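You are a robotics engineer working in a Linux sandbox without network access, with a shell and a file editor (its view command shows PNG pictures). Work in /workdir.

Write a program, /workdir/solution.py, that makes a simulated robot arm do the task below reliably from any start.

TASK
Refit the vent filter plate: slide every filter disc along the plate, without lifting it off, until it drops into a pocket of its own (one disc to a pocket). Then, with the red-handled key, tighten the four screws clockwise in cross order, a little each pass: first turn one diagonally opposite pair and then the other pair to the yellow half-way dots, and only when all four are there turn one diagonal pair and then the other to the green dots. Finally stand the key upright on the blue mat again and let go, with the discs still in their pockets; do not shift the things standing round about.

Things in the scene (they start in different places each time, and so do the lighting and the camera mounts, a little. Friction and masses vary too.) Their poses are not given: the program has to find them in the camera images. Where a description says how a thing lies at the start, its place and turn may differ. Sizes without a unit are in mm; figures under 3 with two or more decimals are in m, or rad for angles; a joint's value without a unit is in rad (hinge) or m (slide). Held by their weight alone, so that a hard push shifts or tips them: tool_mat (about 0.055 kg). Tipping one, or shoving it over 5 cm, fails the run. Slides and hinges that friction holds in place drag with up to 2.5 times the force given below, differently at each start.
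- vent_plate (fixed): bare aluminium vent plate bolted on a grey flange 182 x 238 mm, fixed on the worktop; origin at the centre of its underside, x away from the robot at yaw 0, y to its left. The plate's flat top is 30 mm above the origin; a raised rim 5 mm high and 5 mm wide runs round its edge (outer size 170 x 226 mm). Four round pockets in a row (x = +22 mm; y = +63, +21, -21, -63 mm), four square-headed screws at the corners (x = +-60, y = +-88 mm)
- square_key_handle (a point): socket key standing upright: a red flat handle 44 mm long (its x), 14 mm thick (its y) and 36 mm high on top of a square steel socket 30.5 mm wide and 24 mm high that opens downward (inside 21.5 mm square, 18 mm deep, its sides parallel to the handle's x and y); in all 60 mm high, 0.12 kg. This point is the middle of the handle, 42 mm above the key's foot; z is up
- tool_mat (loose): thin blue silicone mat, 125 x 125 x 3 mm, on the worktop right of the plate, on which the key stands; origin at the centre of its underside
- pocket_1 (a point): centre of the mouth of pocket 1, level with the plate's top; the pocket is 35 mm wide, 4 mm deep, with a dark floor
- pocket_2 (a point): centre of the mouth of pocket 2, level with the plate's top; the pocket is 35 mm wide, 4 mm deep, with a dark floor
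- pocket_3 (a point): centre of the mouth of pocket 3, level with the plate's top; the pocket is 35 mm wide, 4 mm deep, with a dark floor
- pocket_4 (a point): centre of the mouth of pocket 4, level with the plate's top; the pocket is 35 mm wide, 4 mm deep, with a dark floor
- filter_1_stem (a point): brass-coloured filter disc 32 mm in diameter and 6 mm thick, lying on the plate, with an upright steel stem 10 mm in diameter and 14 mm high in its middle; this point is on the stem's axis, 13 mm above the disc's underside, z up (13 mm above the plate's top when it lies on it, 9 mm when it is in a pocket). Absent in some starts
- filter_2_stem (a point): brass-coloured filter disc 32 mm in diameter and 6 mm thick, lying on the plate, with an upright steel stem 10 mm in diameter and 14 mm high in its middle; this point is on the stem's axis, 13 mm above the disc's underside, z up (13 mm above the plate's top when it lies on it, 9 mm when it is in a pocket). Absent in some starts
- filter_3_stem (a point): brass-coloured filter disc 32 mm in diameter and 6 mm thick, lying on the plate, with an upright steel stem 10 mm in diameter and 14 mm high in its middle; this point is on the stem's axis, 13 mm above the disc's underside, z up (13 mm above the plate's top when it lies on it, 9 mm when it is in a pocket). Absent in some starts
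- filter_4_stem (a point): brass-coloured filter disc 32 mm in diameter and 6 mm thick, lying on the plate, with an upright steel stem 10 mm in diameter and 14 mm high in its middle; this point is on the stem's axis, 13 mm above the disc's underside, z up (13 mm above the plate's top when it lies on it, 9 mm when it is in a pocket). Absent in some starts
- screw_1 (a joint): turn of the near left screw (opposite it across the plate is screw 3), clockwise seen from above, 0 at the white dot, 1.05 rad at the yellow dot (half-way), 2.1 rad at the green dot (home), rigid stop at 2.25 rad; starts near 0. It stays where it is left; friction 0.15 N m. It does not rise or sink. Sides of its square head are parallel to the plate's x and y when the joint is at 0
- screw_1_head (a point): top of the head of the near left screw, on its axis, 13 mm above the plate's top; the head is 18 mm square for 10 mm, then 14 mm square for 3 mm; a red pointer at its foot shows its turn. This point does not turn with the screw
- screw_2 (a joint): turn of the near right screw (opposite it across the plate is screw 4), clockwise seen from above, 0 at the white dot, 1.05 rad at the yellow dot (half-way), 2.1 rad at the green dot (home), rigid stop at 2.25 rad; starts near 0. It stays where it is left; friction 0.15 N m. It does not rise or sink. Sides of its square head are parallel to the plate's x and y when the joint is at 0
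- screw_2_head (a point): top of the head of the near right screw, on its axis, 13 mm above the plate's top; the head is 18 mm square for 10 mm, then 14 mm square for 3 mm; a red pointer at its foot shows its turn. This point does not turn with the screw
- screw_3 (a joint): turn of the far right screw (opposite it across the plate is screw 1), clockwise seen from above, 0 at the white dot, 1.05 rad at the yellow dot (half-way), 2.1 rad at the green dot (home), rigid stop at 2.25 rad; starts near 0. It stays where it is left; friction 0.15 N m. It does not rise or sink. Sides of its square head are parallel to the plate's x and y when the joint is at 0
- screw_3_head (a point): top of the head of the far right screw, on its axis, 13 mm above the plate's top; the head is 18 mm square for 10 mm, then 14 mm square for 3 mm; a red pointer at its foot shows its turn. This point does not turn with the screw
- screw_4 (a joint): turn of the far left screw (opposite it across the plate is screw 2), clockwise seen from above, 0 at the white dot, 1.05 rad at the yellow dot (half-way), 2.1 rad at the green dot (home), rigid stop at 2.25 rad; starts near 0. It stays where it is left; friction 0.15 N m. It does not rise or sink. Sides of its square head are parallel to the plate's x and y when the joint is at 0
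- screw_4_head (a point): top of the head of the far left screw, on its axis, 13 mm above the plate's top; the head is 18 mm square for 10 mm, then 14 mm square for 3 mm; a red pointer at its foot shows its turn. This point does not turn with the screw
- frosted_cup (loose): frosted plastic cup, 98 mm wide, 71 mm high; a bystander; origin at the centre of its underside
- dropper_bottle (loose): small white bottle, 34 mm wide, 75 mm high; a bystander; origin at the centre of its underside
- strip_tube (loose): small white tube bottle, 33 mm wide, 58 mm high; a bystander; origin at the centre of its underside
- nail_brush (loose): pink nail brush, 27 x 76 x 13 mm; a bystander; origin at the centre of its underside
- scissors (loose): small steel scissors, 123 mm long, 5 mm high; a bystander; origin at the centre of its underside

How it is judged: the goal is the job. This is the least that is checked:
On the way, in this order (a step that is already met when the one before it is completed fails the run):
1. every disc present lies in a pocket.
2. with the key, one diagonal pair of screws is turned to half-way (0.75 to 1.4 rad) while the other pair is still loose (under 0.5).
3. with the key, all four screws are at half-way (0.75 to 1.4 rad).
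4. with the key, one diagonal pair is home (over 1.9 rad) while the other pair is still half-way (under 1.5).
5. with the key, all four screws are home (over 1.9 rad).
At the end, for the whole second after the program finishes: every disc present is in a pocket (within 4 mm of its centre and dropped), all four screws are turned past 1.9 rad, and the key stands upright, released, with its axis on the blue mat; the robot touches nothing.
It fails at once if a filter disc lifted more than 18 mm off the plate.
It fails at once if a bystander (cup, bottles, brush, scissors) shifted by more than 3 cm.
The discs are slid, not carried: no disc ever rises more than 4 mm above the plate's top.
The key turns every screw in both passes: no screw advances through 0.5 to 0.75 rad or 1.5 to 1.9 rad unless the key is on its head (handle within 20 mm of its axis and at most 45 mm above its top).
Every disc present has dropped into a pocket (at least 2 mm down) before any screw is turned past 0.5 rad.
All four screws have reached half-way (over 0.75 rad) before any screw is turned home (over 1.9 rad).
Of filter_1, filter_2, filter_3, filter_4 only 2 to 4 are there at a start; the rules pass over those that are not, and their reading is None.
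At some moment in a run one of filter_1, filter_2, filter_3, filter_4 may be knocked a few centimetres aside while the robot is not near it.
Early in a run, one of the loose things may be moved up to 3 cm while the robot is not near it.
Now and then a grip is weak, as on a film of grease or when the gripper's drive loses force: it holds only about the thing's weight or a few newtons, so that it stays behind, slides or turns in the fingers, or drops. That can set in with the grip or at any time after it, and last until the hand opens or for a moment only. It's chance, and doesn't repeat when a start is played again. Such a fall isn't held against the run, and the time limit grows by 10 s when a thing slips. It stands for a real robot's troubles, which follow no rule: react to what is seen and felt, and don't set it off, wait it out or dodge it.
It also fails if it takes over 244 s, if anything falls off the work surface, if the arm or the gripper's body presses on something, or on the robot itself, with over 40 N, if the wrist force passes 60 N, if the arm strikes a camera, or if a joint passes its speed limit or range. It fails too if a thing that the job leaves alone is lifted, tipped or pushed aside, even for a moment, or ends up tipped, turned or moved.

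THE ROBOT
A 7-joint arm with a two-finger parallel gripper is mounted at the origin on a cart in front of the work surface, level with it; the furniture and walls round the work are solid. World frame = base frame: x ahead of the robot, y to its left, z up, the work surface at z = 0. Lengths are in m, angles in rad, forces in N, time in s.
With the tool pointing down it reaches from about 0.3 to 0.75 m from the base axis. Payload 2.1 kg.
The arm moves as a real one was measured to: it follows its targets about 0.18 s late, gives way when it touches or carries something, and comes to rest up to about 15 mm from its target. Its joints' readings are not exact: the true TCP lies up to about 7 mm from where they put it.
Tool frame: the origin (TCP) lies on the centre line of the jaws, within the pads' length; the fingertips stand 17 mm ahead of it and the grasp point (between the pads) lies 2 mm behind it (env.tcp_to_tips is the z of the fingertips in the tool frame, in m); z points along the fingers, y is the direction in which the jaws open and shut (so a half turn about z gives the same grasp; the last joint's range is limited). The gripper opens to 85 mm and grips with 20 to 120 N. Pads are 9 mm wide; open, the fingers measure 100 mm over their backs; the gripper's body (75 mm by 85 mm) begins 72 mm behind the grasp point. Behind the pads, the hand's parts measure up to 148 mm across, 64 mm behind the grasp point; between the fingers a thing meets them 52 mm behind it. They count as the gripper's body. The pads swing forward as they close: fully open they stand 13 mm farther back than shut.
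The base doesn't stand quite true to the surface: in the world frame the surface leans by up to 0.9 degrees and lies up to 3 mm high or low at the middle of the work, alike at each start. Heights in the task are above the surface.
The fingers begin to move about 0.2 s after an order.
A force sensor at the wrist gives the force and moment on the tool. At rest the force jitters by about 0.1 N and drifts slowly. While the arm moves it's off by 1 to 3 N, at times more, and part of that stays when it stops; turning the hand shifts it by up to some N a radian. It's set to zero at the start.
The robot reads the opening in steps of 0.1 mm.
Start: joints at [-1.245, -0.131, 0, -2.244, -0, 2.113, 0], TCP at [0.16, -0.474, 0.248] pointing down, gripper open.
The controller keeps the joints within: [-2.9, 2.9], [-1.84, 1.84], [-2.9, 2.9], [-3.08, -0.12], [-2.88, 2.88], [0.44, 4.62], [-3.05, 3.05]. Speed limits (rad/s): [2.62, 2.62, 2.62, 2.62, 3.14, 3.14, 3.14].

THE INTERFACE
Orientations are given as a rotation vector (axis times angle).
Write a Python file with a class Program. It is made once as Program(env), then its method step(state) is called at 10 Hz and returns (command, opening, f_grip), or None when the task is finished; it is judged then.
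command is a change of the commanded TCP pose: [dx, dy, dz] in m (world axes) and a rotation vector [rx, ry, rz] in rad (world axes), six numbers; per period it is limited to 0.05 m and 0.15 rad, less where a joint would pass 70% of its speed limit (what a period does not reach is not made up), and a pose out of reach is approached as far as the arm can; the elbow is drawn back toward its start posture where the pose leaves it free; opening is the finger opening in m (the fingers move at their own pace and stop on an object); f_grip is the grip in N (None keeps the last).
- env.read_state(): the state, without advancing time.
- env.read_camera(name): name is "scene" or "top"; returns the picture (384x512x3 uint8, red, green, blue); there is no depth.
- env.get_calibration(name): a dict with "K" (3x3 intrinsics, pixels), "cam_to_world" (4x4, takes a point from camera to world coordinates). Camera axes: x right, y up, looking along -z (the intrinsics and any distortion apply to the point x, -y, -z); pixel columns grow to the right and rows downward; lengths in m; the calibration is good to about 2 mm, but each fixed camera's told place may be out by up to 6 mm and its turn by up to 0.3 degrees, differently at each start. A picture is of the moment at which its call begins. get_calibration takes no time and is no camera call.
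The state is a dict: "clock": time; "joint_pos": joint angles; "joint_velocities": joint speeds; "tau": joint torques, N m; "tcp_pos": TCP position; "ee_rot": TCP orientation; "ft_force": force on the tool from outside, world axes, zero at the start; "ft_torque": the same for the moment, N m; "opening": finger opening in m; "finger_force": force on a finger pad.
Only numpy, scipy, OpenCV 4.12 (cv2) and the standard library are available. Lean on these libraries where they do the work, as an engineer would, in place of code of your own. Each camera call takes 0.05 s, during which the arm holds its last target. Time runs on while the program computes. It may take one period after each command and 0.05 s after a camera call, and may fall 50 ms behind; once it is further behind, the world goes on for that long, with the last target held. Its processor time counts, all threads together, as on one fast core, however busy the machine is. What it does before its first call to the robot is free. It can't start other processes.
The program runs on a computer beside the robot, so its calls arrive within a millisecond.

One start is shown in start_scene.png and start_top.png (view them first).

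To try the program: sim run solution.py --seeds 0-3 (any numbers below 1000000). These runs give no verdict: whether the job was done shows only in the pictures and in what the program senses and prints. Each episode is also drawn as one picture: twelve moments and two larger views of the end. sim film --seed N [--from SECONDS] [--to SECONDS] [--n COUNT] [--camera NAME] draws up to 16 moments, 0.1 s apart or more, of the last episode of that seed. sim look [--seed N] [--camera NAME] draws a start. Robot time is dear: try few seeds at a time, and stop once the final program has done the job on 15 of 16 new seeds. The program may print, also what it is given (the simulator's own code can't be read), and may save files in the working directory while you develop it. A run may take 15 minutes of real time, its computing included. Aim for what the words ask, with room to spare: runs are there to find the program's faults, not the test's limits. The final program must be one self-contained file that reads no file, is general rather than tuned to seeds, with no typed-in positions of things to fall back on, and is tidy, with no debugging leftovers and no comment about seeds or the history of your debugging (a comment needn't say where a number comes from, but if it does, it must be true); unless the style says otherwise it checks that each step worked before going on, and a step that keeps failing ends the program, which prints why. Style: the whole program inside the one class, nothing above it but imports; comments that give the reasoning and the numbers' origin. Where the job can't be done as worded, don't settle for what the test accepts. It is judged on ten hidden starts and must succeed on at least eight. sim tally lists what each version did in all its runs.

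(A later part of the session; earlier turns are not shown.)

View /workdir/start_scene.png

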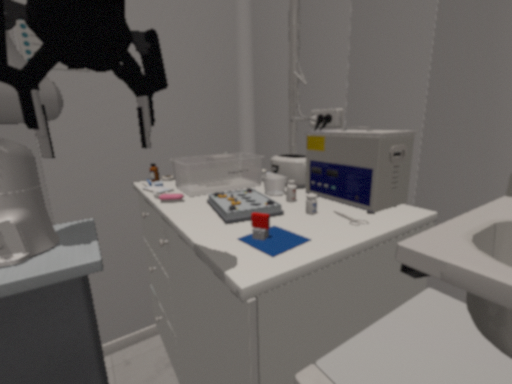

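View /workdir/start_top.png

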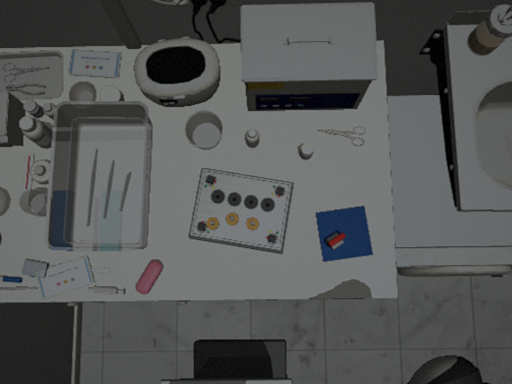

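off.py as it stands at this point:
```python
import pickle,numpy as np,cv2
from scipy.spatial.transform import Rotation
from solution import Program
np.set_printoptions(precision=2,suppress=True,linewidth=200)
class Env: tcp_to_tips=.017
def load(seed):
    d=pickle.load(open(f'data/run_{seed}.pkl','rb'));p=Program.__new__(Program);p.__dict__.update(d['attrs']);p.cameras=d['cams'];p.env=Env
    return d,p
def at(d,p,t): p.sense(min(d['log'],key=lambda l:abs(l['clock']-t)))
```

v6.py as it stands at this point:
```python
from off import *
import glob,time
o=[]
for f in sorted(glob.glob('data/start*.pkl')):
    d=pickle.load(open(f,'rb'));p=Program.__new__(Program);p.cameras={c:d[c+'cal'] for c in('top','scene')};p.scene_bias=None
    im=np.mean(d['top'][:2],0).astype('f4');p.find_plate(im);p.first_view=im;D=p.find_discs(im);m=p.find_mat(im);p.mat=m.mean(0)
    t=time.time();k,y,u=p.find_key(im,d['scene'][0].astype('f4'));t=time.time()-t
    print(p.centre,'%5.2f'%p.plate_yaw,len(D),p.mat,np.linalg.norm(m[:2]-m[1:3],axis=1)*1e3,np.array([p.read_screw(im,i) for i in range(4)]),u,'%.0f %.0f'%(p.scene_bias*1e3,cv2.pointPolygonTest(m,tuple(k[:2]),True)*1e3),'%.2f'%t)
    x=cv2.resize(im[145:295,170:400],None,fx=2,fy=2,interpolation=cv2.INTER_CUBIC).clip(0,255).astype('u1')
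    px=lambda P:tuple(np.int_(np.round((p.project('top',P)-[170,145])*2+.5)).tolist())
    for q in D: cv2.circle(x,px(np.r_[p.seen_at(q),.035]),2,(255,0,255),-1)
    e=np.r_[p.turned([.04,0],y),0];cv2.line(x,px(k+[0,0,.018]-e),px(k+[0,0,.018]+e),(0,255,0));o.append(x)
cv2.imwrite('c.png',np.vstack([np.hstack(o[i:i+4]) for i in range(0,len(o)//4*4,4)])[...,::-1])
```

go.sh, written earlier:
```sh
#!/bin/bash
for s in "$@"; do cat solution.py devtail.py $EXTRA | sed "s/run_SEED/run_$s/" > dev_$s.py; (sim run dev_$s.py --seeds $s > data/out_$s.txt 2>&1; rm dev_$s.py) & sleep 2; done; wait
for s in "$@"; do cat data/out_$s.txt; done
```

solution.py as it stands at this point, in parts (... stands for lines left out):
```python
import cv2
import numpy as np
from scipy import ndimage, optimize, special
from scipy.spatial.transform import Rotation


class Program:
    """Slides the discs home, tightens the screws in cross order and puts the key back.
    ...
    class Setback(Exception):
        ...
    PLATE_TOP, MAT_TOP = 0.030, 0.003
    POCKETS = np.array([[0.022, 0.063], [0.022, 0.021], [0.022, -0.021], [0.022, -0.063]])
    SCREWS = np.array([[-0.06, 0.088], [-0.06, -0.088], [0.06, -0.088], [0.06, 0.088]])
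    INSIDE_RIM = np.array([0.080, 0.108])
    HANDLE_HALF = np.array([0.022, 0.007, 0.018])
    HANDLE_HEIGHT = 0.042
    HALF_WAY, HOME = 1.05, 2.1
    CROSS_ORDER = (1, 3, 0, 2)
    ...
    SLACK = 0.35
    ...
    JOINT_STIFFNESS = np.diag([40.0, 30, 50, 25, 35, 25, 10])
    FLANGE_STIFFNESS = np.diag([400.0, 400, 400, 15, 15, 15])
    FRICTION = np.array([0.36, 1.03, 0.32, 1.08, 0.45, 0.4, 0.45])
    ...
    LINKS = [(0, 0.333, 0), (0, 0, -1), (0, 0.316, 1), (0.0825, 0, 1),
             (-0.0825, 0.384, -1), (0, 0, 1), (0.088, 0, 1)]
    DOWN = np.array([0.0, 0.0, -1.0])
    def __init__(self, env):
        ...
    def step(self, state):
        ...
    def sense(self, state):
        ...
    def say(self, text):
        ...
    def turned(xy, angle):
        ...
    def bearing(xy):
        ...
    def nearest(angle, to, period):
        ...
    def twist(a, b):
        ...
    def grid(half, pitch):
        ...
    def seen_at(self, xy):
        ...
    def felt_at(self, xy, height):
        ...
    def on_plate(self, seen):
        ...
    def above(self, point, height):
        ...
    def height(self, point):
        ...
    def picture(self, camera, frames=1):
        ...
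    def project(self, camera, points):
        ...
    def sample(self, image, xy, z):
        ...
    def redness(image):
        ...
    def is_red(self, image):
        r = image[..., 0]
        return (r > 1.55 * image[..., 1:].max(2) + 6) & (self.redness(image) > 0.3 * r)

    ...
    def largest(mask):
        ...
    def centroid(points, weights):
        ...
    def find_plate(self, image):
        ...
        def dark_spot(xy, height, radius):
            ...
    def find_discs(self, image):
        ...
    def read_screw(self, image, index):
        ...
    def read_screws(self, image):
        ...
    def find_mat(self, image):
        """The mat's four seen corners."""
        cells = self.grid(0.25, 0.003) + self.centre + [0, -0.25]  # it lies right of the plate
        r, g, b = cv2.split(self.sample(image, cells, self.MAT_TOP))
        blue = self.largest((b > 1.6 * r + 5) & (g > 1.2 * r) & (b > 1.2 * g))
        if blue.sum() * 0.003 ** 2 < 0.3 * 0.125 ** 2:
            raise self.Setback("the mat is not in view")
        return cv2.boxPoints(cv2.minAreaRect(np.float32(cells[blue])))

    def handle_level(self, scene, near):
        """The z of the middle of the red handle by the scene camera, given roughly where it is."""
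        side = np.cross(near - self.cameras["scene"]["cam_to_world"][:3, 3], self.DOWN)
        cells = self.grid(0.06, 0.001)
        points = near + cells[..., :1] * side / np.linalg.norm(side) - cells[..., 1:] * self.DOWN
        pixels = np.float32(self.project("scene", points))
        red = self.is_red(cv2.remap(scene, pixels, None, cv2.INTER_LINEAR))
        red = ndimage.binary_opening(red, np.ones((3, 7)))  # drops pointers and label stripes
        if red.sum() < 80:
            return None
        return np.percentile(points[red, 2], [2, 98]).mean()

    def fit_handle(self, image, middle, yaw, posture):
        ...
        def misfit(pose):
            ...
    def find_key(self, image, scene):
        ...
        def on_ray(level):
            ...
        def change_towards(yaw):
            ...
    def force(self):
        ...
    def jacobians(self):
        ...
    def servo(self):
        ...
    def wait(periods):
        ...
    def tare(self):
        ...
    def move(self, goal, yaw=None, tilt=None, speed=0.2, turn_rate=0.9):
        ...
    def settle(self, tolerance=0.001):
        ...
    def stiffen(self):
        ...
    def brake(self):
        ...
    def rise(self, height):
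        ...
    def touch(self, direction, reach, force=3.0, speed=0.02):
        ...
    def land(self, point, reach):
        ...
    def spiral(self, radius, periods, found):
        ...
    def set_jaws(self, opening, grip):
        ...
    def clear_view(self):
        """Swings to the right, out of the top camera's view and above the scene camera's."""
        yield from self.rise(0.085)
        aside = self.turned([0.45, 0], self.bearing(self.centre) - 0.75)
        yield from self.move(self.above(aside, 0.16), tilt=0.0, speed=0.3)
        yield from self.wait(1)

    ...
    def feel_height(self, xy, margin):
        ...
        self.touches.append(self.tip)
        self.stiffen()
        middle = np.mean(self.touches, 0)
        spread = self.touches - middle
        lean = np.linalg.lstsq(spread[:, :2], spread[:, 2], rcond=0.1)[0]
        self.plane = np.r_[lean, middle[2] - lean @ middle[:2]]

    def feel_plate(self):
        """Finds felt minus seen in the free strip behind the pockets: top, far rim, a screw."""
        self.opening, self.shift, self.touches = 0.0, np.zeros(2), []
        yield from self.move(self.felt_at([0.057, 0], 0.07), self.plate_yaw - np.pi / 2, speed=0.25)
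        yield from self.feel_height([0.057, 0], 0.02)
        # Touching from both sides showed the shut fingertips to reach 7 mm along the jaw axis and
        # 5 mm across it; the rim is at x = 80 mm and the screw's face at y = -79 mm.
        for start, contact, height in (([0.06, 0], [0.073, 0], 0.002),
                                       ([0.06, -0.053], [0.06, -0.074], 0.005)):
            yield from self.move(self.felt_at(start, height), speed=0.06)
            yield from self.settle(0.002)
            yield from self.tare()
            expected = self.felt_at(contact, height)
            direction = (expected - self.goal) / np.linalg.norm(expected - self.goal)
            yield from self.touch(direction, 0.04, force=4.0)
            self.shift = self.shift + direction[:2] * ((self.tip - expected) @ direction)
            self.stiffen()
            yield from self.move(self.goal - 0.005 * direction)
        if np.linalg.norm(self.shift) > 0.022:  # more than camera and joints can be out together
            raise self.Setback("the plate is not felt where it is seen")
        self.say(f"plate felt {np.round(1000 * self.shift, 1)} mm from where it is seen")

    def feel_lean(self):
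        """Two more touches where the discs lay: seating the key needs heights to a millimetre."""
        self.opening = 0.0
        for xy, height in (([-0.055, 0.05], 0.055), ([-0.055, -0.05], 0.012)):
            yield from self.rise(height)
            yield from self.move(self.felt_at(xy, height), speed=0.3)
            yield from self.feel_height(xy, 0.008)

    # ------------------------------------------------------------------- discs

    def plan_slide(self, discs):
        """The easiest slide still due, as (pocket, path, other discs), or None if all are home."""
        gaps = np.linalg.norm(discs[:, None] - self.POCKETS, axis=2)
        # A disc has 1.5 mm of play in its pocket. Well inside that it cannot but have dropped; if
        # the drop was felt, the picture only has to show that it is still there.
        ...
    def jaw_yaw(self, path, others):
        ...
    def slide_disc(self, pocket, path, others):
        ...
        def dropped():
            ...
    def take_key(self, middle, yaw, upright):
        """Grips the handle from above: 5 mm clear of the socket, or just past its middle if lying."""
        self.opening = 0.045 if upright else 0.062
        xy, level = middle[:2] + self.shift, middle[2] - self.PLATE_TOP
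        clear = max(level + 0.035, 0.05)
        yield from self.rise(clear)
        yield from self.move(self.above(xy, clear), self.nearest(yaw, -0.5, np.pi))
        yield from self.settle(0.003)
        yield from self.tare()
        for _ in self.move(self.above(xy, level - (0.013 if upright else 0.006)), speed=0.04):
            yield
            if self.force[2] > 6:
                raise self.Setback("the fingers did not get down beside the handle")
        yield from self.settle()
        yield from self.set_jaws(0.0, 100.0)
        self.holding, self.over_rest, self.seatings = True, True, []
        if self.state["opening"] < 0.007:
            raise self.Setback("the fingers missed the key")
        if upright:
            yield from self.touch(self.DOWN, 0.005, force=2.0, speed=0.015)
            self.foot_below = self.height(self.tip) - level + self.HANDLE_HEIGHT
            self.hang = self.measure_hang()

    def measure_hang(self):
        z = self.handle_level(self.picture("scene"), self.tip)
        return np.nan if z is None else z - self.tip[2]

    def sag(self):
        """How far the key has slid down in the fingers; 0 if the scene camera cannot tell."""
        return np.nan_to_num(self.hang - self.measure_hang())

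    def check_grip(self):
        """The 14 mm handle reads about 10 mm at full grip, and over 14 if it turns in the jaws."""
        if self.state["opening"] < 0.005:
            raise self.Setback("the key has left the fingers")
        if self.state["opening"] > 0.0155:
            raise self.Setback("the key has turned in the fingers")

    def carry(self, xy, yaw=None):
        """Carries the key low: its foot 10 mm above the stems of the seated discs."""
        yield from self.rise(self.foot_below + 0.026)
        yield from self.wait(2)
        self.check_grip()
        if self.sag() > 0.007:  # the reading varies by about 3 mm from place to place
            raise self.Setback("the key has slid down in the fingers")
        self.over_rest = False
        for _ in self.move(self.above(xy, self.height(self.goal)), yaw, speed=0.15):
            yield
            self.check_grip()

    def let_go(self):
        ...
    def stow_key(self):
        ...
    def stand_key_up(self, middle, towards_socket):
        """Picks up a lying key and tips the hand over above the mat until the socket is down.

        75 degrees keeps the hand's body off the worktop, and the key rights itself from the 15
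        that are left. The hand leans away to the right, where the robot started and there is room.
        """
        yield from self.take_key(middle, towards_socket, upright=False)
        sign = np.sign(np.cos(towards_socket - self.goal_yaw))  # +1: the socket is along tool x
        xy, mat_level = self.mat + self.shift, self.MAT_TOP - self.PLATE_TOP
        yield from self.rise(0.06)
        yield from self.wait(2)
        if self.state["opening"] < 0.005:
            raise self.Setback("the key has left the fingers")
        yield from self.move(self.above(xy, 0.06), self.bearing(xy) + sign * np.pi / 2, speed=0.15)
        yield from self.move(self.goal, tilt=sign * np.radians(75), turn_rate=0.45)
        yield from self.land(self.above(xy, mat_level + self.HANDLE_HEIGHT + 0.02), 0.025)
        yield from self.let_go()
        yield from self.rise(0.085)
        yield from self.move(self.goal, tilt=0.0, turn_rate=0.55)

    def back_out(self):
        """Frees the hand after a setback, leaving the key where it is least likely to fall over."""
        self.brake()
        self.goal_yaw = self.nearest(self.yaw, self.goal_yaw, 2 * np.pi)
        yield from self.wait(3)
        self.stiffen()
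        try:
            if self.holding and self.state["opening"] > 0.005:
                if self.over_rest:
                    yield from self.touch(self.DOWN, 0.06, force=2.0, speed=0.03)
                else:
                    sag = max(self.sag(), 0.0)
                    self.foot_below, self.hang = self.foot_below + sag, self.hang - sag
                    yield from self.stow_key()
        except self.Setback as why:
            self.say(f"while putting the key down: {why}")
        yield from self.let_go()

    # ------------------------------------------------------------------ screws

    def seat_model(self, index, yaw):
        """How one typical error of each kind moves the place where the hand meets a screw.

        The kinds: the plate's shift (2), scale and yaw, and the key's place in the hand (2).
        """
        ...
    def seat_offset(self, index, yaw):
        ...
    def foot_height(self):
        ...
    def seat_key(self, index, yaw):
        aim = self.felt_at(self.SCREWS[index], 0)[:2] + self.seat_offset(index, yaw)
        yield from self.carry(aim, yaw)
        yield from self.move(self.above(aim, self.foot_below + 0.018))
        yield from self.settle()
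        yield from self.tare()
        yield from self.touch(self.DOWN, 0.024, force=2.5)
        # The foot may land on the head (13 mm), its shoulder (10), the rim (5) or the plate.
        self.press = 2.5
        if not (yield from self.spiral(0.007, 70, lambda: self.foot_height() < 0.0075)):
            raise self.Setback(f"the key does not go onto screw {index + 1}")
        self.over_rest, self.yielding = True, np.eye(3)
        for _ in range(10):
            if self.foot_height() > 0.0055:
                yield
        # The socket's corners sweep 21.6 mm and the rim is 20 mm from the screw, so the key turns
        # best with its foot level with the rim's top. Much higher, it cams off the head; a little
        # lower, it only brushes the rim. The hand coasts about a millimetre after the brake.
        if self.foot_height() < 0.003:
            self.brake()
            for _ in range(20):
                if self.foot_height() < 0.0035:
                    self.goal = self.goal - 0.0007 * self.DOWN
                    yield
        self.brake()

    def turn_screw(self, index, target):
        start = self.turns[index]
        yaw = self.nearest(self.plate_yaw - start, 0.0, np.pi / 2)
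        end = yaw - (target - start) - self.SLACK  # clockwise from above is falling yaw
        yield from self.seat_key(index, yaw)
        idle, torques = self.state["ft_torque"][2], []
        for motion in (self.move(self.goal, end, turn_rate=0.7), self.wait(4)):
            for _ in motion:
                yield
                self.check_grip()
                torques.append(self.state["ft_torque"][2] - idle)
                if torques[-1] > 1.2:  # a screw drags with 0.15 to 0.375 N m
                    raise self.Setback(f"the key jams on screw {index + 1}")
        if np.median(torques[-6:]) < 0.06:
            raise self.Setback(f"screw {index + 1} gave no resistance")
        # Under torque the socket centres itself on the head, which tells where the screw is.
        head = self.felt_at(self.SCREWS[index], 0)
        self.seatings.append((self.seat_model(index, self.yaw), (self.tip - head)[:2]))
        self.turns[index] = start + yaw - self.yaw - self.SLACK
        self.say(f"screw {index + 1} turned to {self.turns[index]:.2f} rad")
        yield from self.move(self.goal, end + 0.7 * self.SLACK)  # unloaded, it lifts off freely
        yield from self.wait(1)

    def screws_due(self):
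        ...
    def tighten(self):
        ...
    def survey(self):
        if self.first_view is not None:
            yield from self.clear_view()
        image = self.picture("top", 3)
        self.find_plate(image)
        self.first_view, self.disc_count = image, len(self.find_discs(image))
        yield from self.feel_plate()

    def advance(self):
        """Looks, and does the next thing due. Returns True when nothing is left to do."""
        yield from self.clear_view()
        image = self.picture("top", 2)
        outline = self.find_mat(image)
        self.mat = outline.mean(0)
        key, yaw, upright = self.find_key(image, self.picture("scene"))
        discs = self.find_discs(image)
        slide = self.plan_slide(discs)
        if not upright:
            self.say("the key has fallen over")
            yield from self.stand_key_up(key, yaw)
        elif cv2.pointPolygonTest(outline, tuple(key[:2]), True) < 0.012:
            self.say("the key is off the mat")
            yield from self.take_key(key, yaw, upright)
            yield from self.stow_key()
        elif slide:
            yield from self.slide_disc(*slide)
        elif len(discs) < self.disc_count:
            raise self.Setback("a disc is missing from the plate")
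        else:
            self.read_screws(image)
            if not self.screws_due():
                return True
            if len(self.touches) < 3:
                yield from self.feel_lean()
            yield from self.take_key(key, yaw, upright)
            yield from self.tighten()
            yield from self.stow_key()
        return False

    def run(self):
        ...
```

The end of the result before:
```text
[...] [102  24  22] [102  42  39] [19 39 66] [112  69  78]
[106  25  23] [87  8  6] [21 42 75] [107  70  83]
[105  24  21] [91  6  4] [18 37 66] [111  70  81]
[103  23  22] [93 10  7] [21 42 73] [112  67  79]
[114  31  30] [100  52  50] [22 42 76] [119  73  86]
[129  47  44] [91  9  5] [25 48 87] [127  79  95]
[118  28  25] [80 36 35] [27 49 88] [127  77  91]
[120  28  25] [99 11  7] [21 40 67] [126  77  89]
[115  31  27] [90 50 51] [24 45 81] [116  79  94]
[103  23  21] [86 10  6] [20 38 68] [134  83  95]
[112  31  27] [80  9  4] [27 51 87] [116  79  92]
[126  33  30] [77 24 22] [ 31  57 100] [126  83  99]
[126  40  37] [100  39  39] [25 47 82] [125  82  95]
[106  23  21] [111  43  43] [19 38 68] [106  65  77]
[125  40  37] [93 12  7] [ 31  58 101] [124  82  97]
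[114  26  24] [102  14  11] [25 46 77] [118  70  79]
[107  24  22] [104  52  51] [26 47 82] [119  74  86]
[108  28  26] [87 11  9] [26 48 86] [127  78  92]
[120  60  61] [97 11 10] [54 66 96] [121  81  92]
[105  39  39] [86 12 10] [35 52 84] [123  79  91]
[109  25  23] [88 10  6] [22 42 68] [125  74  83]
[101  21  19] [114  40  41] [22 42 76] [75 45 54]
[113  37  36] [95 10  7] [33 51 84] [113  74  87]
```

```bash
cd /workdir; cat > ed2.py <<'E'
s=open('solution.py').read()
def rep(a,b):
    global s
    assert s.count(a)==1,(a,s.count(a)); s=s.replace(a,b)
rep('''        r = image[..., 0]
        return (r > 1.55 * image[..., 1:].max(2) + 6) & (self.redness(image) > 0.3 * r)
''','''        """True on the handle even in glare, but not on the brush, whose pink has blue in it."""
        r, g, b = cv2.split(cv2.blur(image, (3, 3)))
        return (r > 1.3 * g + 6) & (self.redness(image) > 0.25 * r) & (b - g < 0.1 * (r - g) + 3)
''')
rep('''        red = self.is_red(cv2.remap(scene, pixels, None, cv2.INTER_LINEAR))
        red = ndimage.binary_opening(red, np.ones((3, 7)))  # drops pointers and label stripes
''','''        patch = cv2.remap(scene, pixels, None, cv2.INTER_LINEAR)
        strength = self.redness(patch) * self.is_red(patch)
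        # Pointers and the stripes on a bottle's label are fainter and less tall than the handle.
        red = ndimage.binary_opening(strength > max(20, 0.35 * strength.max()), np.ones((3, 11)))
''')
rep("(b > 1.6 * r + 5) & (g > 1.2 * r) & (b > 1.2 * g)","(b > 1.35 * r + 5) & (g > 1.08 * r) & (b > 1.15 * g)")
a=s.index("    def feel_plate"); b=s.index("    # ------------------------------------------------------------------- discs")
s=s[:a]+'''    def feel_plate(self, discs):
        """Finds felt minus seen by touching the top, the rim and a screw, well away from discs."""
        def room(quarter):
            route = np.linspace([0.06, 0.025], [0.06, 0.06], 4) * quarter
            return np.linalg.norm(route[:, None] - discs, axis=2).min(initial=0.06)

        quarter = max(np.array([[1, -1], [1, 1], [-1, -1], [-1, 1]]), key=room)
        self.opening, self.shift, self.touches = 0.0, np.zeros(2), []
        landing = quarter * [0.058, 0.025]  # half-way between the pockets and the rim
        yield from self.move(self.felt_at(landing, 0.07), self.plate_yaw - np.pi / 2, speed=0.25)
        yield from self.feel_height(landing, 0.02)
        # Touching from both sides showed the shut fingertips to reach 7 mm along the jaw axis and
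        # 5 mm across it; the rim is at x = 80 mm and the screw's face at y = 79 mm.
        for start, contact, height in (([0.06, 0.025], [0.073, 0.025], 0.002),
                                       ([0.06, 0.053], [0.06, 0.074], 0.005)):
            yield from self.move(self.felt_at(quarter * start, height), speed=0.06)
            yield from self.settle(0.002)
            yield from self.tare()
            expected = self.felt_at(quarter * contact, height)
            direction = (expected - self.goal) / np.linalg.norm(expected - self.goal)
            yield from self.touch(direction, np.linalg.norm(expected - self.goal) + 0.024, force=4.0)
            self.shift = self.shift + direction[:2] * ((self.tip - expected) @ direction)
            self.stiffen()
            yield from self.move(self.goal - 0.005 * direction)
        if np.linalg.norm(self.shift) > 0.022:  # more than camera and joints can be out together
            raise self.Setback("the plate is not felt where it is seen")
        self.say(f"plate felt {np.round(1000 * self.shift, 1)} mm from where it is seen")

    def feel_lean(self):
        """Two more touches, across the plate: seating the key needs heights to a millimetre."""
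        self.opening, self.touches = 0.0, self.touches[:1]
        x = -0.058 * np.sign(self.on_plate(self.touches[0])[0])
        for y, height in ((0.05, 0.055), (-0.05, 0.012)):
            yield from self.rise(height)
            yield from self.move(self.felt_at([x, y], height), speed=0.3)
            yield from self.feel_height([x, y], 0.008)

'''+s[b:]
rep('''        self.first_view, self.disc_count = image, len(self.find_discs(image))
        yield from self.feel_plate()''','''        discs = self.find_discs(image)
        self.first_view, self.disc_count = image, len(discs)
        yield from self.feel_plate(discs)''')
rep('''            raise self.Setback("the key has turned in the fingers")
''','''            raise self.Setback("the key has turned in the fingers")
        # A picture costs time, so between stops one is taken only if the grip feels slack. The
        # reading varies by about 3 mm from place to place.
        slack = self.state["finger_force"] < 30
        if look or slack:
            sag = self.sag()
            if sag > 0.007 or slack and np.isnan(sag):
                raise self.Setback("the key has slid down in the fingers")
''')
rep("def check_grip(self):","def check_grip(self, look=False):")
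rep('''0 if the scene camera cannot tell."""
        return np.nan_to_num(self.hang - self.measure_hang())''','''NaN if the scene camera cannot tell."""
        return self.hang - self.measure_hang()''')
rep('''        self.check_grip()
        if self.sag() > 0.007:  # the reading varies by about 3 mm from place to place
            raise self.Setback("the key has slid down in the fingers")
''','''        self.check_grip(look=True)
''')
rep('''yaw, speed=0.15):
            yield
            self.check_grip()
''','''yaw, speed=0.15):
            yield
            self.check_grip()
        self.check_grip(look=True)
''')
rep("The hand leans away to the right, where the robot started and there is room.","The hand leans the way the socket pointed: to the right and a little towards\n        the base, where the robot started and there is room.")
rep('''        yield from self.move(self.above(xy, 0.06), self.bearing(xy) + sign * np.pi / 2, speed=0.15)
''','''        yaw = self.bearing(xy) - np.radians(20 + sign * 90)
        yield from self.move(self.above(xy, 0.06), yaw, speed=0.15)
''')
a=s.index("        try:\n            if self.holding and self.state"); b=s.index("    # ------------------------------------------------------------------ screws")
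s=s[:a]+'''        if self.holding and self.state["opening"] > 0.005 and not self.over_rest:
            sag = self.sag()
            if sag < 0.02:  # the pads still cover 10 mm of the handle, enough to reach the mat
                self.foot_below, self.hang = self.foot_below + max(sag, 0), self.hang - sag
                with suppress(self.Setback):
                    yield from self.stow_key()
        if self.holding and self.state["opening"] > 0.005:
            with suppress(self.Setback):
                yield from self.tare()
                yield from self.touch(self.DOWN, 0.06, force=2.5, speed=0.03)
        yield from self.let_go()

'''+s[b:]
rep("import cv2\n","from contextlib import suppress\n\nimport cv2\n")
rep('''        # The socket's corners sweep''','''        if self.foot_height() < -0.003:
            raise self.Setback("the key has slid up in the fingers")
        # The socket's corners sweep''')
rep('''            raise self.Setback(f"screw {index + 1} gave no''','''            self.over_rest = False  # it may be perched on the head, and would topple if let go
            raise self.Setback(f"screw {index + 1} gave no''')
rep("The hand coasts about a millimetre after the brake.","The hand coasts on for up to a millimetre.")
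rep("tilt=0.0, speed=0.3)","tilt=0.0, speed=0.3, turn_rate=0.45)")
rep("tilt=0.0, turn_rate=0.55","tilt=0.0, turn_rate=0.45")
open('solution.py','w').write(s)
E
cat > v8.py <<'E'
from off import *
import sys
for seed in sys.argv[1:]:
    d,p=load(seed);o=[]
    for t,c,im in d['pics']:
        if c!='scene':continue
        at(d,p,t)
        if p.state['finger_force']<80: continue
        z=p.handle_level(im.astype('f4'),p.tip);o.append(np.nan if z is None else (z-p.tip[2])*1e3)
    o=o[0]-np.array(o);print(seed,len(o),'sag %.1f..%.1f'%(o.min(),o.max()))
E
python3 v8.py 2 4 5 6; python3 ed2.py; python3 v8.py 2 4 5 6; python3 v6.py | cut -c1-110
python3 - <<'E'
s=open('/workdir/ex2.py').read()
a=s.index("    FAULTS");b=s.index("    weak=")
s=s[:a]+"""    FAULTS={'run_1':[('seat_key/carry',1,6,None),('seat_key/carry',1,9,3)],
            'run_3':[('advance/slide_disc',1,6,None),('seat_key/carry',2,6,4)]}
"""+s[b:].replace(".0145",".016")
open('/workdir/ex2.py','w').write(s)
E
EXTRA=ex2.py ./go.sh 1 3
```

```text
2 12 sag -3.5..0.0
4 12 sag -3.0..0.0
5 12 sag -0.5..1.5
6 12 sag -1.4..0.0
2 12 sag -4.4..0.0
4 12 sag -2.7..0.0
5 12 sag -0.0..2.5
6 12 sag -2.0..0.0
[ 0.49 -0.03]  0.04 4 [ 0.47 -0.3 ] [123.24 122.49] [0.14 0.   0.12 0.03] True 2 41 0.05
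[0.56 0.04] -0.02 4 [ 0.51 -0.24] [122.87 122.45] [0.05 0.06 0.19 0.15] True 6 47 0.05
[ 0.52 -0.04] -0.23 2 [ 0.56 -0.29] [122.05 121.68] [ 0.09  0.13 -0.02  0.19] True 21 58 0.05
[ 0.52 -0.06] -0.18 3 [ 0.54 -0.31] [122.58 122.31] [0.08 0.02 0.11 0.1 ] True -1 52 0.06
[ 0.47 -0.06] -0.15 3 [ 0.55 -0.33] [122.32 121.92] [0.07 0.05 0.05 0.06] True 2 36 0.05
[ 0.57 -0.  ]  0.00 2 [ 0.41 -0.28] [123.7  123.32] [0.24 0.03 0.   0.1 ] True -1 33 0.06
[ 0.54 -0.04]  0.12 3 [ 0.44 -0.28] [123.04 123.46] [ 0.03 -0.02  0.07  0.15] True -2 39 0.05
[ 0.53 -0.05] -0.08 4 [ 0.58 -0.31] [123.21 123.56] [ 0.09  0.   -0.    0.23] True 0 37 0.05
[ 0.63 -0.08] -0.24 4 [ 0.55 -0.32] [123.54 123.11] [ 0.05 -0.04  0.05  0.03] True -1 33 0.05
[ 0.59 -0.05] -0.08 2 [ 0.56 -0.31] [120. 123.] [0.09 0.01 0.03 0.11] True 5 29 0.08
[0.57 0.03] -0.18 2 [ 0.56 -0.22] [124.42 123.54] [ 0.15  0.09 -0.03  0.16] True 3 35 0.05
[ 0.62 -0.11]  0.05 4 [ 0.54 -0.33] [123.55 123.01] [0.2  0.12 0.12 0.1 ] True 9 34 0.06
[ 0.58 -0.07] -0.16 3 [ 0.58 -0.33] [123.13 122.93] [0.1  0.13 0.06 0.07] True 1 44 0.06
[ 0.54 -0.01]  0.16 3 [ 0.56 -0.32] [124.25 123.13] [0.06 0.12 0.04 0.02] True 5 50 0.05
[ 0.57 -0.13] -0.21 3 [ 0.46 -0.34] [122.71 122.91] [0.18 0.1  0.02 0.09] True -3 33 0.06
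[ 0.58 -0.15]  0.10 2 [ 0.41 -0.35] [123. 123.] [0.16 0.02 0.02 0.16] True 9 34 0.05
[ 0.53 -0.12]  0.18 3 [ 0.55 -0.34] [123.28 123.83] [0.04 0.09 0.13 0.05] True -7 41 0.06
[ 0.62 -0.08] -0.00 2 [ 0.59 -0.32] [123. 120.] [0.14 0.05 0.1  0.13] True 5 52 0.05
[ 0.53 -0.02] -0.14 4 [ 0.6 -0.3] [123.17 123.54] [0.1  0.17 0.12 0.06] True -5 36 0.06
[ 0.49 -0.08]  0.08 3 [ 0.5  -0.35] [124.18 123.83] [ 0.14  0.04 -0.01  0.03] True 3 37 0.05
[ 0.5  -0.04]  0.22 2 [ 0.44 -0.27] [122.48 122.72] [0.13 0.14 0.14 0.21] True -3 57 0.05
[ 0.57 -0.06] -0.25 3 [ 0.44 -0.3 ] [123.7  123.51] [0.05 0.11 0.09 0.08] True 4 44 0.02
[ 0.55 -0.1 ]  0.04 2 [ 0.52 -0.35] [123.88 124.18] [0.13 0.14 0.02 0.13] True 0 42 0.05
[ 0.5 -0.1]  0.22 4 [ 0.59 -0.31] [120. 120.] [0.16 0.05 0.19 0.16] True 0 31 0.05
[ 0.48 -0.06] -0.10 4 [ 0.63 -0.28] [123. 123.] [ 0.21  0.02 -0.01  0.07] True -1 38 0.05
[ 0.57 -0.04]  0.08 2 [ 0.6  -0.34] [122.28 123.09] [ 0.14  0.02 -0.02 -0.03] True 2 38 0.05
[ 0.6  -0.11] -0.07 2 [ 0.58 -0.33] [123.31 123.04] [0.   0.05 0.11 0.04] True -5 39 0.05
[ 0.52 -0.05]  0.05 2 [ 0.5  -0.33] [123.29 122.69] [0.18 0.11 0.08 0.19] True -0 38 0.04
seed 1: ran (126.72 s, 0.28 s of it while the program computed)
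  peaks (forces smoothed over 0.04 s; joint_speed as a share of its limit): {'wrist_N': 19.52, 'joint_speed': 0.51}
  printed:
      11.7 s  plate felt [ 6.8 -9. ] mm from where it is seen
      22.9 s  disc dropped into pocket 1
      34.6 s  disc dropped into pocket 2
      37.9 s  pointers: 0.14, 0.14, 0.14, 0.21
      52.4 s  INJECT ('seat_key/carry', 1, 6, None)
      52.7 s  setback: the key has turned in the fingers
      59.2 s  the key has fallen over
      80.0 s  pointers: 0.13, 0.14, 0.14, 0.21
      87.0 s  INJECT ('seat_key/carry', 1, 9, 3)
      87.3 s  setback: the key has turned in the fingers
      91.3 s  the key has fallen over
     111.9 s  pointers: 0.14, 0.14, 0.14, 0.21
     125.1 s  screw 2 turned to 1.04 rad
seed 1 drawn, picture: /workdir/pics/film_42_1.png
1 run
seed 3: ran (101.78 s, 0.08 s of it while the program computed)
  peaks (forces smoothed over 0.04 s; joint_speed as a share of its limit): {'wrist_N': 8.48, 'joint_speed': 0.48}
  printed:
      11.0 s  plate felt [1.9 1.9] mm from where it is seen
      20.1 s  INJECT ('advance/slide_disc', 1, 6, None)
      22.3 s  disc dropped into pocket 4
      33.5 s  disc dropped into pocket 2
      36.9 s  pointers: 0.13, 0.14, 0.02, 0.13
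      57.8 s  screw 2 turned to 1.04 rad
      59.7 s  INJECT ('seat_key/carry', 2, 6, 4)
      60.0 s  setback: the key has turned in the fingers
      66.2 s  the key has fallen over
      85.7 s  pointers: 0.13, 1.05, 0.02, 0.13
     100.2 s  screw 4 turned to 1.04 rad
seed 3 drawn, picture: /workdir/pics/film_43_3.png
1 run
```

```bash
cd /workdir; cat > v9.py <<'E'
from off import *
import glob
F=sorted(glob.glob('data/start*.pkl'));o=[];p=Program.__new__(Program)
for i in(2,11,13):
    sc=pickle.load(open(F[i],'rb'))['scene'][0].astype('f4')[175:250,250:350];x=cv2.resize(sc,None,fx=4,fy=4)
    g=lambda a:np.dstack([a]*3)
    o.append(np.hstack([x*1.5,g(p.redness(x)*3),g(p.is_red(x)*100.+(x[...,0]>1.55*x[...,1]+6)*150)]))
cv2.imwrite('c.png',np.vstack(o).clip(0,255)[...,::-1].astype('u1'))
E
python3 v9.py; f=$(sim film --seed 1 --from 53 --to 80 --n 16 | awk '{print $2}'); cp $f d.png; python3 - <<'E'
import pickle,numpy as np
for l in pickle.load(open('/workdir/data/run_1.pkl','rb'))['log']:
    if np.linalg.norm(l['f'])>9: print(l['clock'],l['f'].round(1),l['ph'])
E
```

View /workdir/c.png

View /workdir/d.png

```text
22.2167 [-2.8  0.3  8.8] advance/slide_disc/wait
55.9667 [  5.   -9.7 -12. ] back_out/let_go/set_jaws
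56.0667 [  5.9 -11.1 -12.1] back_out/let_go/set_jaws
56.2667 [ 2.  -6.7 -6.3] advance/clear_view/rise/move
```

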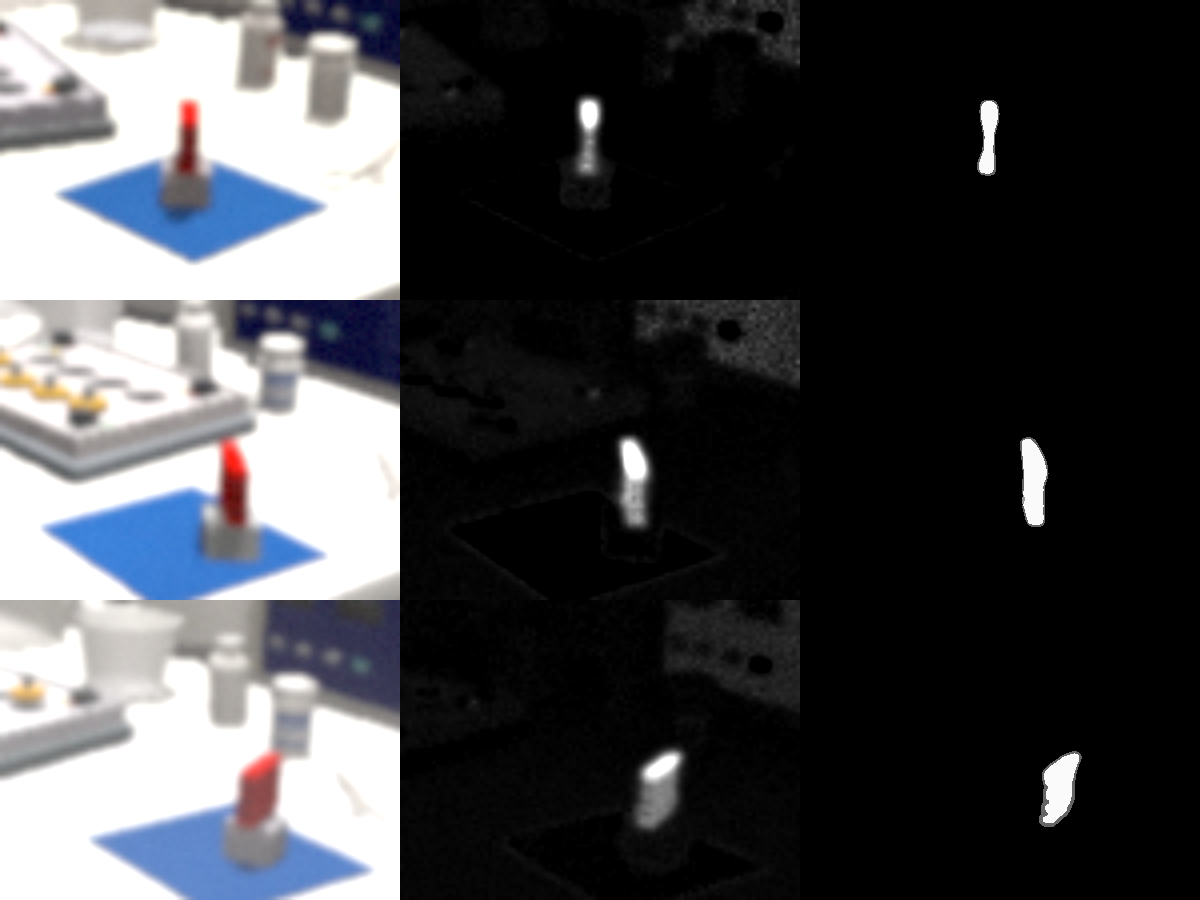

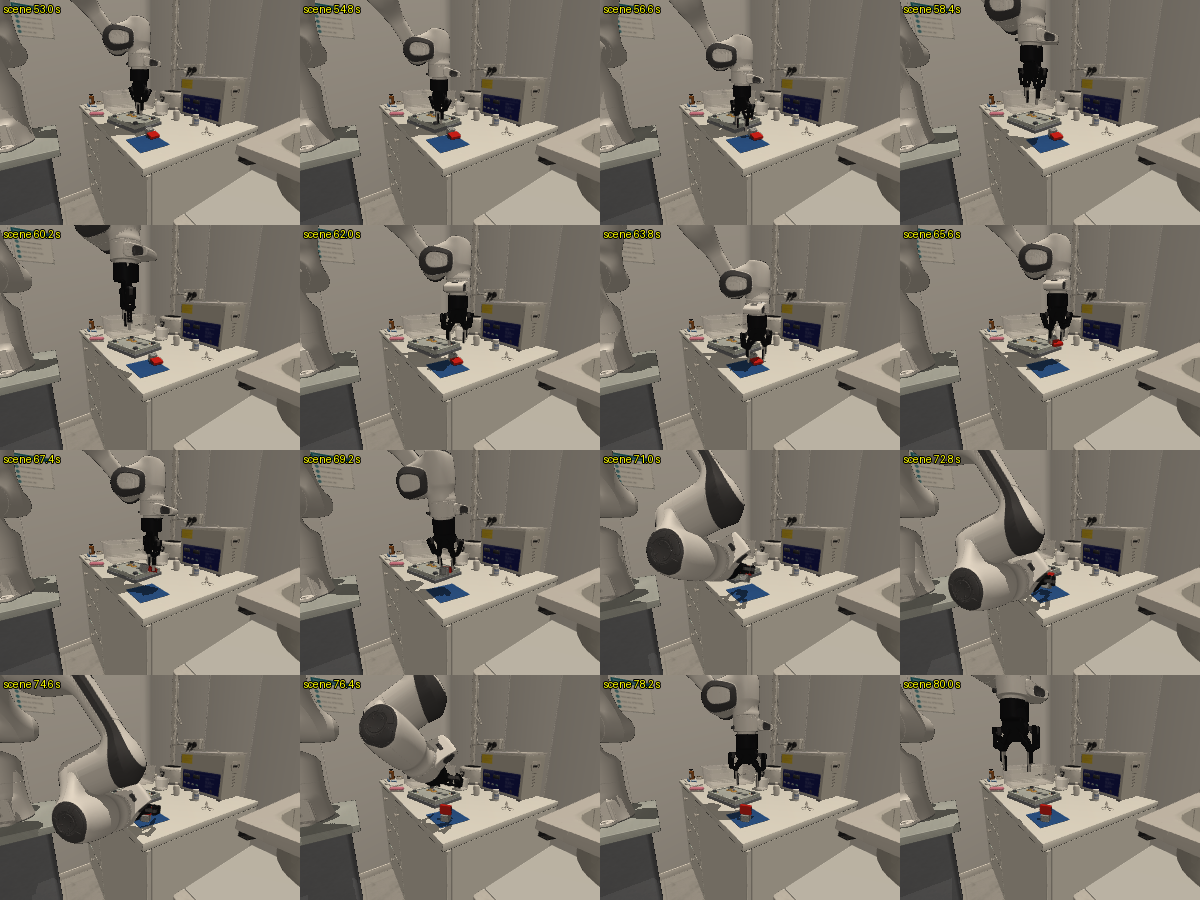

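```bash
cd /workdir; cat > ed3.py <<'E'
s=open('solution.py').read()
def rep(a,b):
    global s
    assert s.count(a)==1,(a,s.count(a)); s=s.replace(a,b)
a=s.index("        patch = cv2.remap(scene"); b=s.index("        if red.sum() < 80")
s=s[:a]+'''        red = self.is_red(cv2.remap(scene, pixels, None, cv2.INTER_LINEAR))
        red = ndimage.binary_opening(red, np.ones((3, 11)))  # drops pointers and label stripes
'''+s[b:]
a=s.index('        if self.holding and self.state["opening"] > 0.005 and not'); b=s.index("            with suppress(self.Setback):\n                yield from self.tare()")
s=s[:a]+'''        sag = self.sag() if self.holding and self.state["opening"] > 0.005 else np.inf
        # The pads start out covering 31 mm of the handle; 10 mm are enough to reach the mat.
        if sag < 0.021 and not self.over_rest:
            self.foot_below, self.hang = self.foot_below + max(sag, 0), self.hang - sag
            with suppress(self.Setback):
                yield from self.stow_key()
        if self.holding and self.state["opening"] > 0.005 and not sag > 0.035:
'''+s[b:]
rep("self.holding, self.over_rest, self.seatings = True, True, []","self.holding, self.over_rest, self.hang, self.seatings = True, True, np.nan, []")
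open('solution.py','w').write(s)
E
python3 ed3.py; python3 v8.py 2 4 5 6; python3 v6.py | awk '{printf "%s ", $(NF-2)}'; echo
python3 - <<'E'
import pickle,numpy as np
for s in(1,3):
  L=pickle.load(open(f'/workdir/data/run_{s}.pkl','rb'))['log']
  for a,b in zip(L,L[1:]):
    if 'stand_key_up/land' in a['ph'] and 'let_go' in b['ph']: print(s,a['clock'],round(a['gyaw'],2),a['tip'].round(3),a['joint_pos'].round(2),a['opening'])
E
for s in 200 201 202 203; do sim run solution.py --seeds $s > data/f_$s.txt 2>&1 & sleep 2; done; wait; cat data/f_20[0-3].txt | grep -v "turned to"
```

```text
2 12 sag -3.9..0.1
4 12 sag -2.7..0.0
5 12 sag -0.3..1.7
6 12 sag -2.0..0.0
2 6 6 -1 0 -1 -3 -1 -1 5 2 0 0 3 -3 8 -9 4 -5 3 -3 3 0 -1 -2 2 -5 -1 
1 73.7833 0.65 [ 0.443 -0.284  0.047] [-1.41  0.69  0.31 -2.13  1.17  1.9  -2.73] 0.038442
1 105.825 0.64 [ 0.441 -0.29   0.047] [-1.42  0.69  0.31 -2.13  1.17  1.9  -2.73] 0.038144
3 79.1833 0.64 [ 0.52  -0.344  0.048] [-1.4   0.86  0.41 -1.84  1.12  1.97 -2.55] 0.038591
seed 200: ran (163.3 s, 0.1 s of it while the program computed)
  peaks (forces smoothed over 0.04 s; joint_speed as a share of its limit): {'wrist_N': 8.53, 'joint_speed': 0.4}
  printed:
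      10.8 s  plate felt [5.9 2.4] mm from where it is seen
      21.5 s  disc dropped into pocket 3
      38.8 s  setback: no drop was felt at pocket 1
      55.4 s  setback: no drop was felt at pocket 1
      70.8 s  setback: no drop was felt at pocket 1
      74.5 s  pointers: 0.18, 0.16, 0.06, 0.16
     123.0 s  pointers: 1.05, hidden, 1.07, 1.06
     155.4 s  pointers: 2.11, hidden, 2.14, 2.11
     161.8 s  pointers: 2.11, 2.16, 2.14, 2.11
     161.8 s  done: discs in their pockets, screws home, key upright on the mat
seed 200 drawn, picture: /workdir/pics/film_44_200.png
1 run
seed 201: ran (154.85 s, 0.05 s of it while the program computed)
  peaks (forces smoothed over 0.04 s; joint_speed as a share of its limit): {'wrist_N': 6.93, 'joint_speed': 0.43}
  printed:
      11.4 s  plate felt [ 2.1 -5.8] mm from where it is seen
      21.9 s  disc dropped into pocket 1
      33.4 s  disc dropped into pocket 3
      44.9 s  disc dropped into pocket 4
      56.4 s  disc dropped into pocket 2
      59.8 s  pointers: 0.01, 0.08, 0.12, 0.10
     107.5 s  pointers: 1.09, hidden, 1.08, 1.11
     147.3 s  pointers: 2.18, hidden, 2.11, 2.11
     153.4 s  pointers: 2.18, 2.11, 2.11, 2.10
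     153.4 s  done: discs in their pockets, screws home, key upright on the mat
seed 201 drawn, picture: /workdir/pics/film_45_201.png
1 run
seed 202: ran (156.28 s, 0.08 s of it while the program computed)
  peaks (forces smoothed over 0.04 s; joint_speed as a share of its limit): {'wrist_N': 7.73, 'joint_speed': 0.4}
  printed:
      10.9 s  plate felt [-3.  -0.8] mm from where it is seen
      21.6 s  disc dropped into pocket 1
      34.1 s  disc dropped into pocket 2
      46.2 s  disc dropped into pocket 4
      58.9 s  disc dropped into pocket 3
      62.3 s  pointers: -0.00, -0.03, 0.17, 0.18
     111.7 s  pointers: 1.13, 1.00, 0.98, 1.13
     148.5 s  pointers: 2.26, 2.19, 2.04, 2.11
     154.8 s  pointers: 2.26, 2.20, 2.05, 2.11
     154.8 s  done: discs in their pockets, screws home, key upright on the mat
seed 202 drawn, picture: /workdir/pics/film_46_202.png
1 run
seed 203: ran (149.2 s)
  peaks (forces smoothed over 0.04 s; joint_speed as a share of its limit): {'wrist_N': 7.74, 'joint_speed': 0.42}
  printed:
      11.3 s  plate felt [  4.5 -10.8] mm from where it is seen
      22.1 s  disc dropped into pocket 3
      33.5 s  disc dropped into pocket 1
      45.3 s  disc dropped into pocket 4
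      57.0 s  disc dropped into pocket 2
      60.4 s  pointers: 0.13, 0.17, 0.06, 0.04
     108.3 s  pointers: 1.07, 1.10, 1.09, 1.11
     141.8 s  pointers: 2.12, 2.09, 2.16, 2.13
     147.8 s  pointers: 2.12, 2.09, 2.16, 2.13
     147.8 s  done: discs in their pockets, screws home, key upright on the mat
seed 203 drawn, picture: /workdir/pics/film_47_203.png
1 run
```

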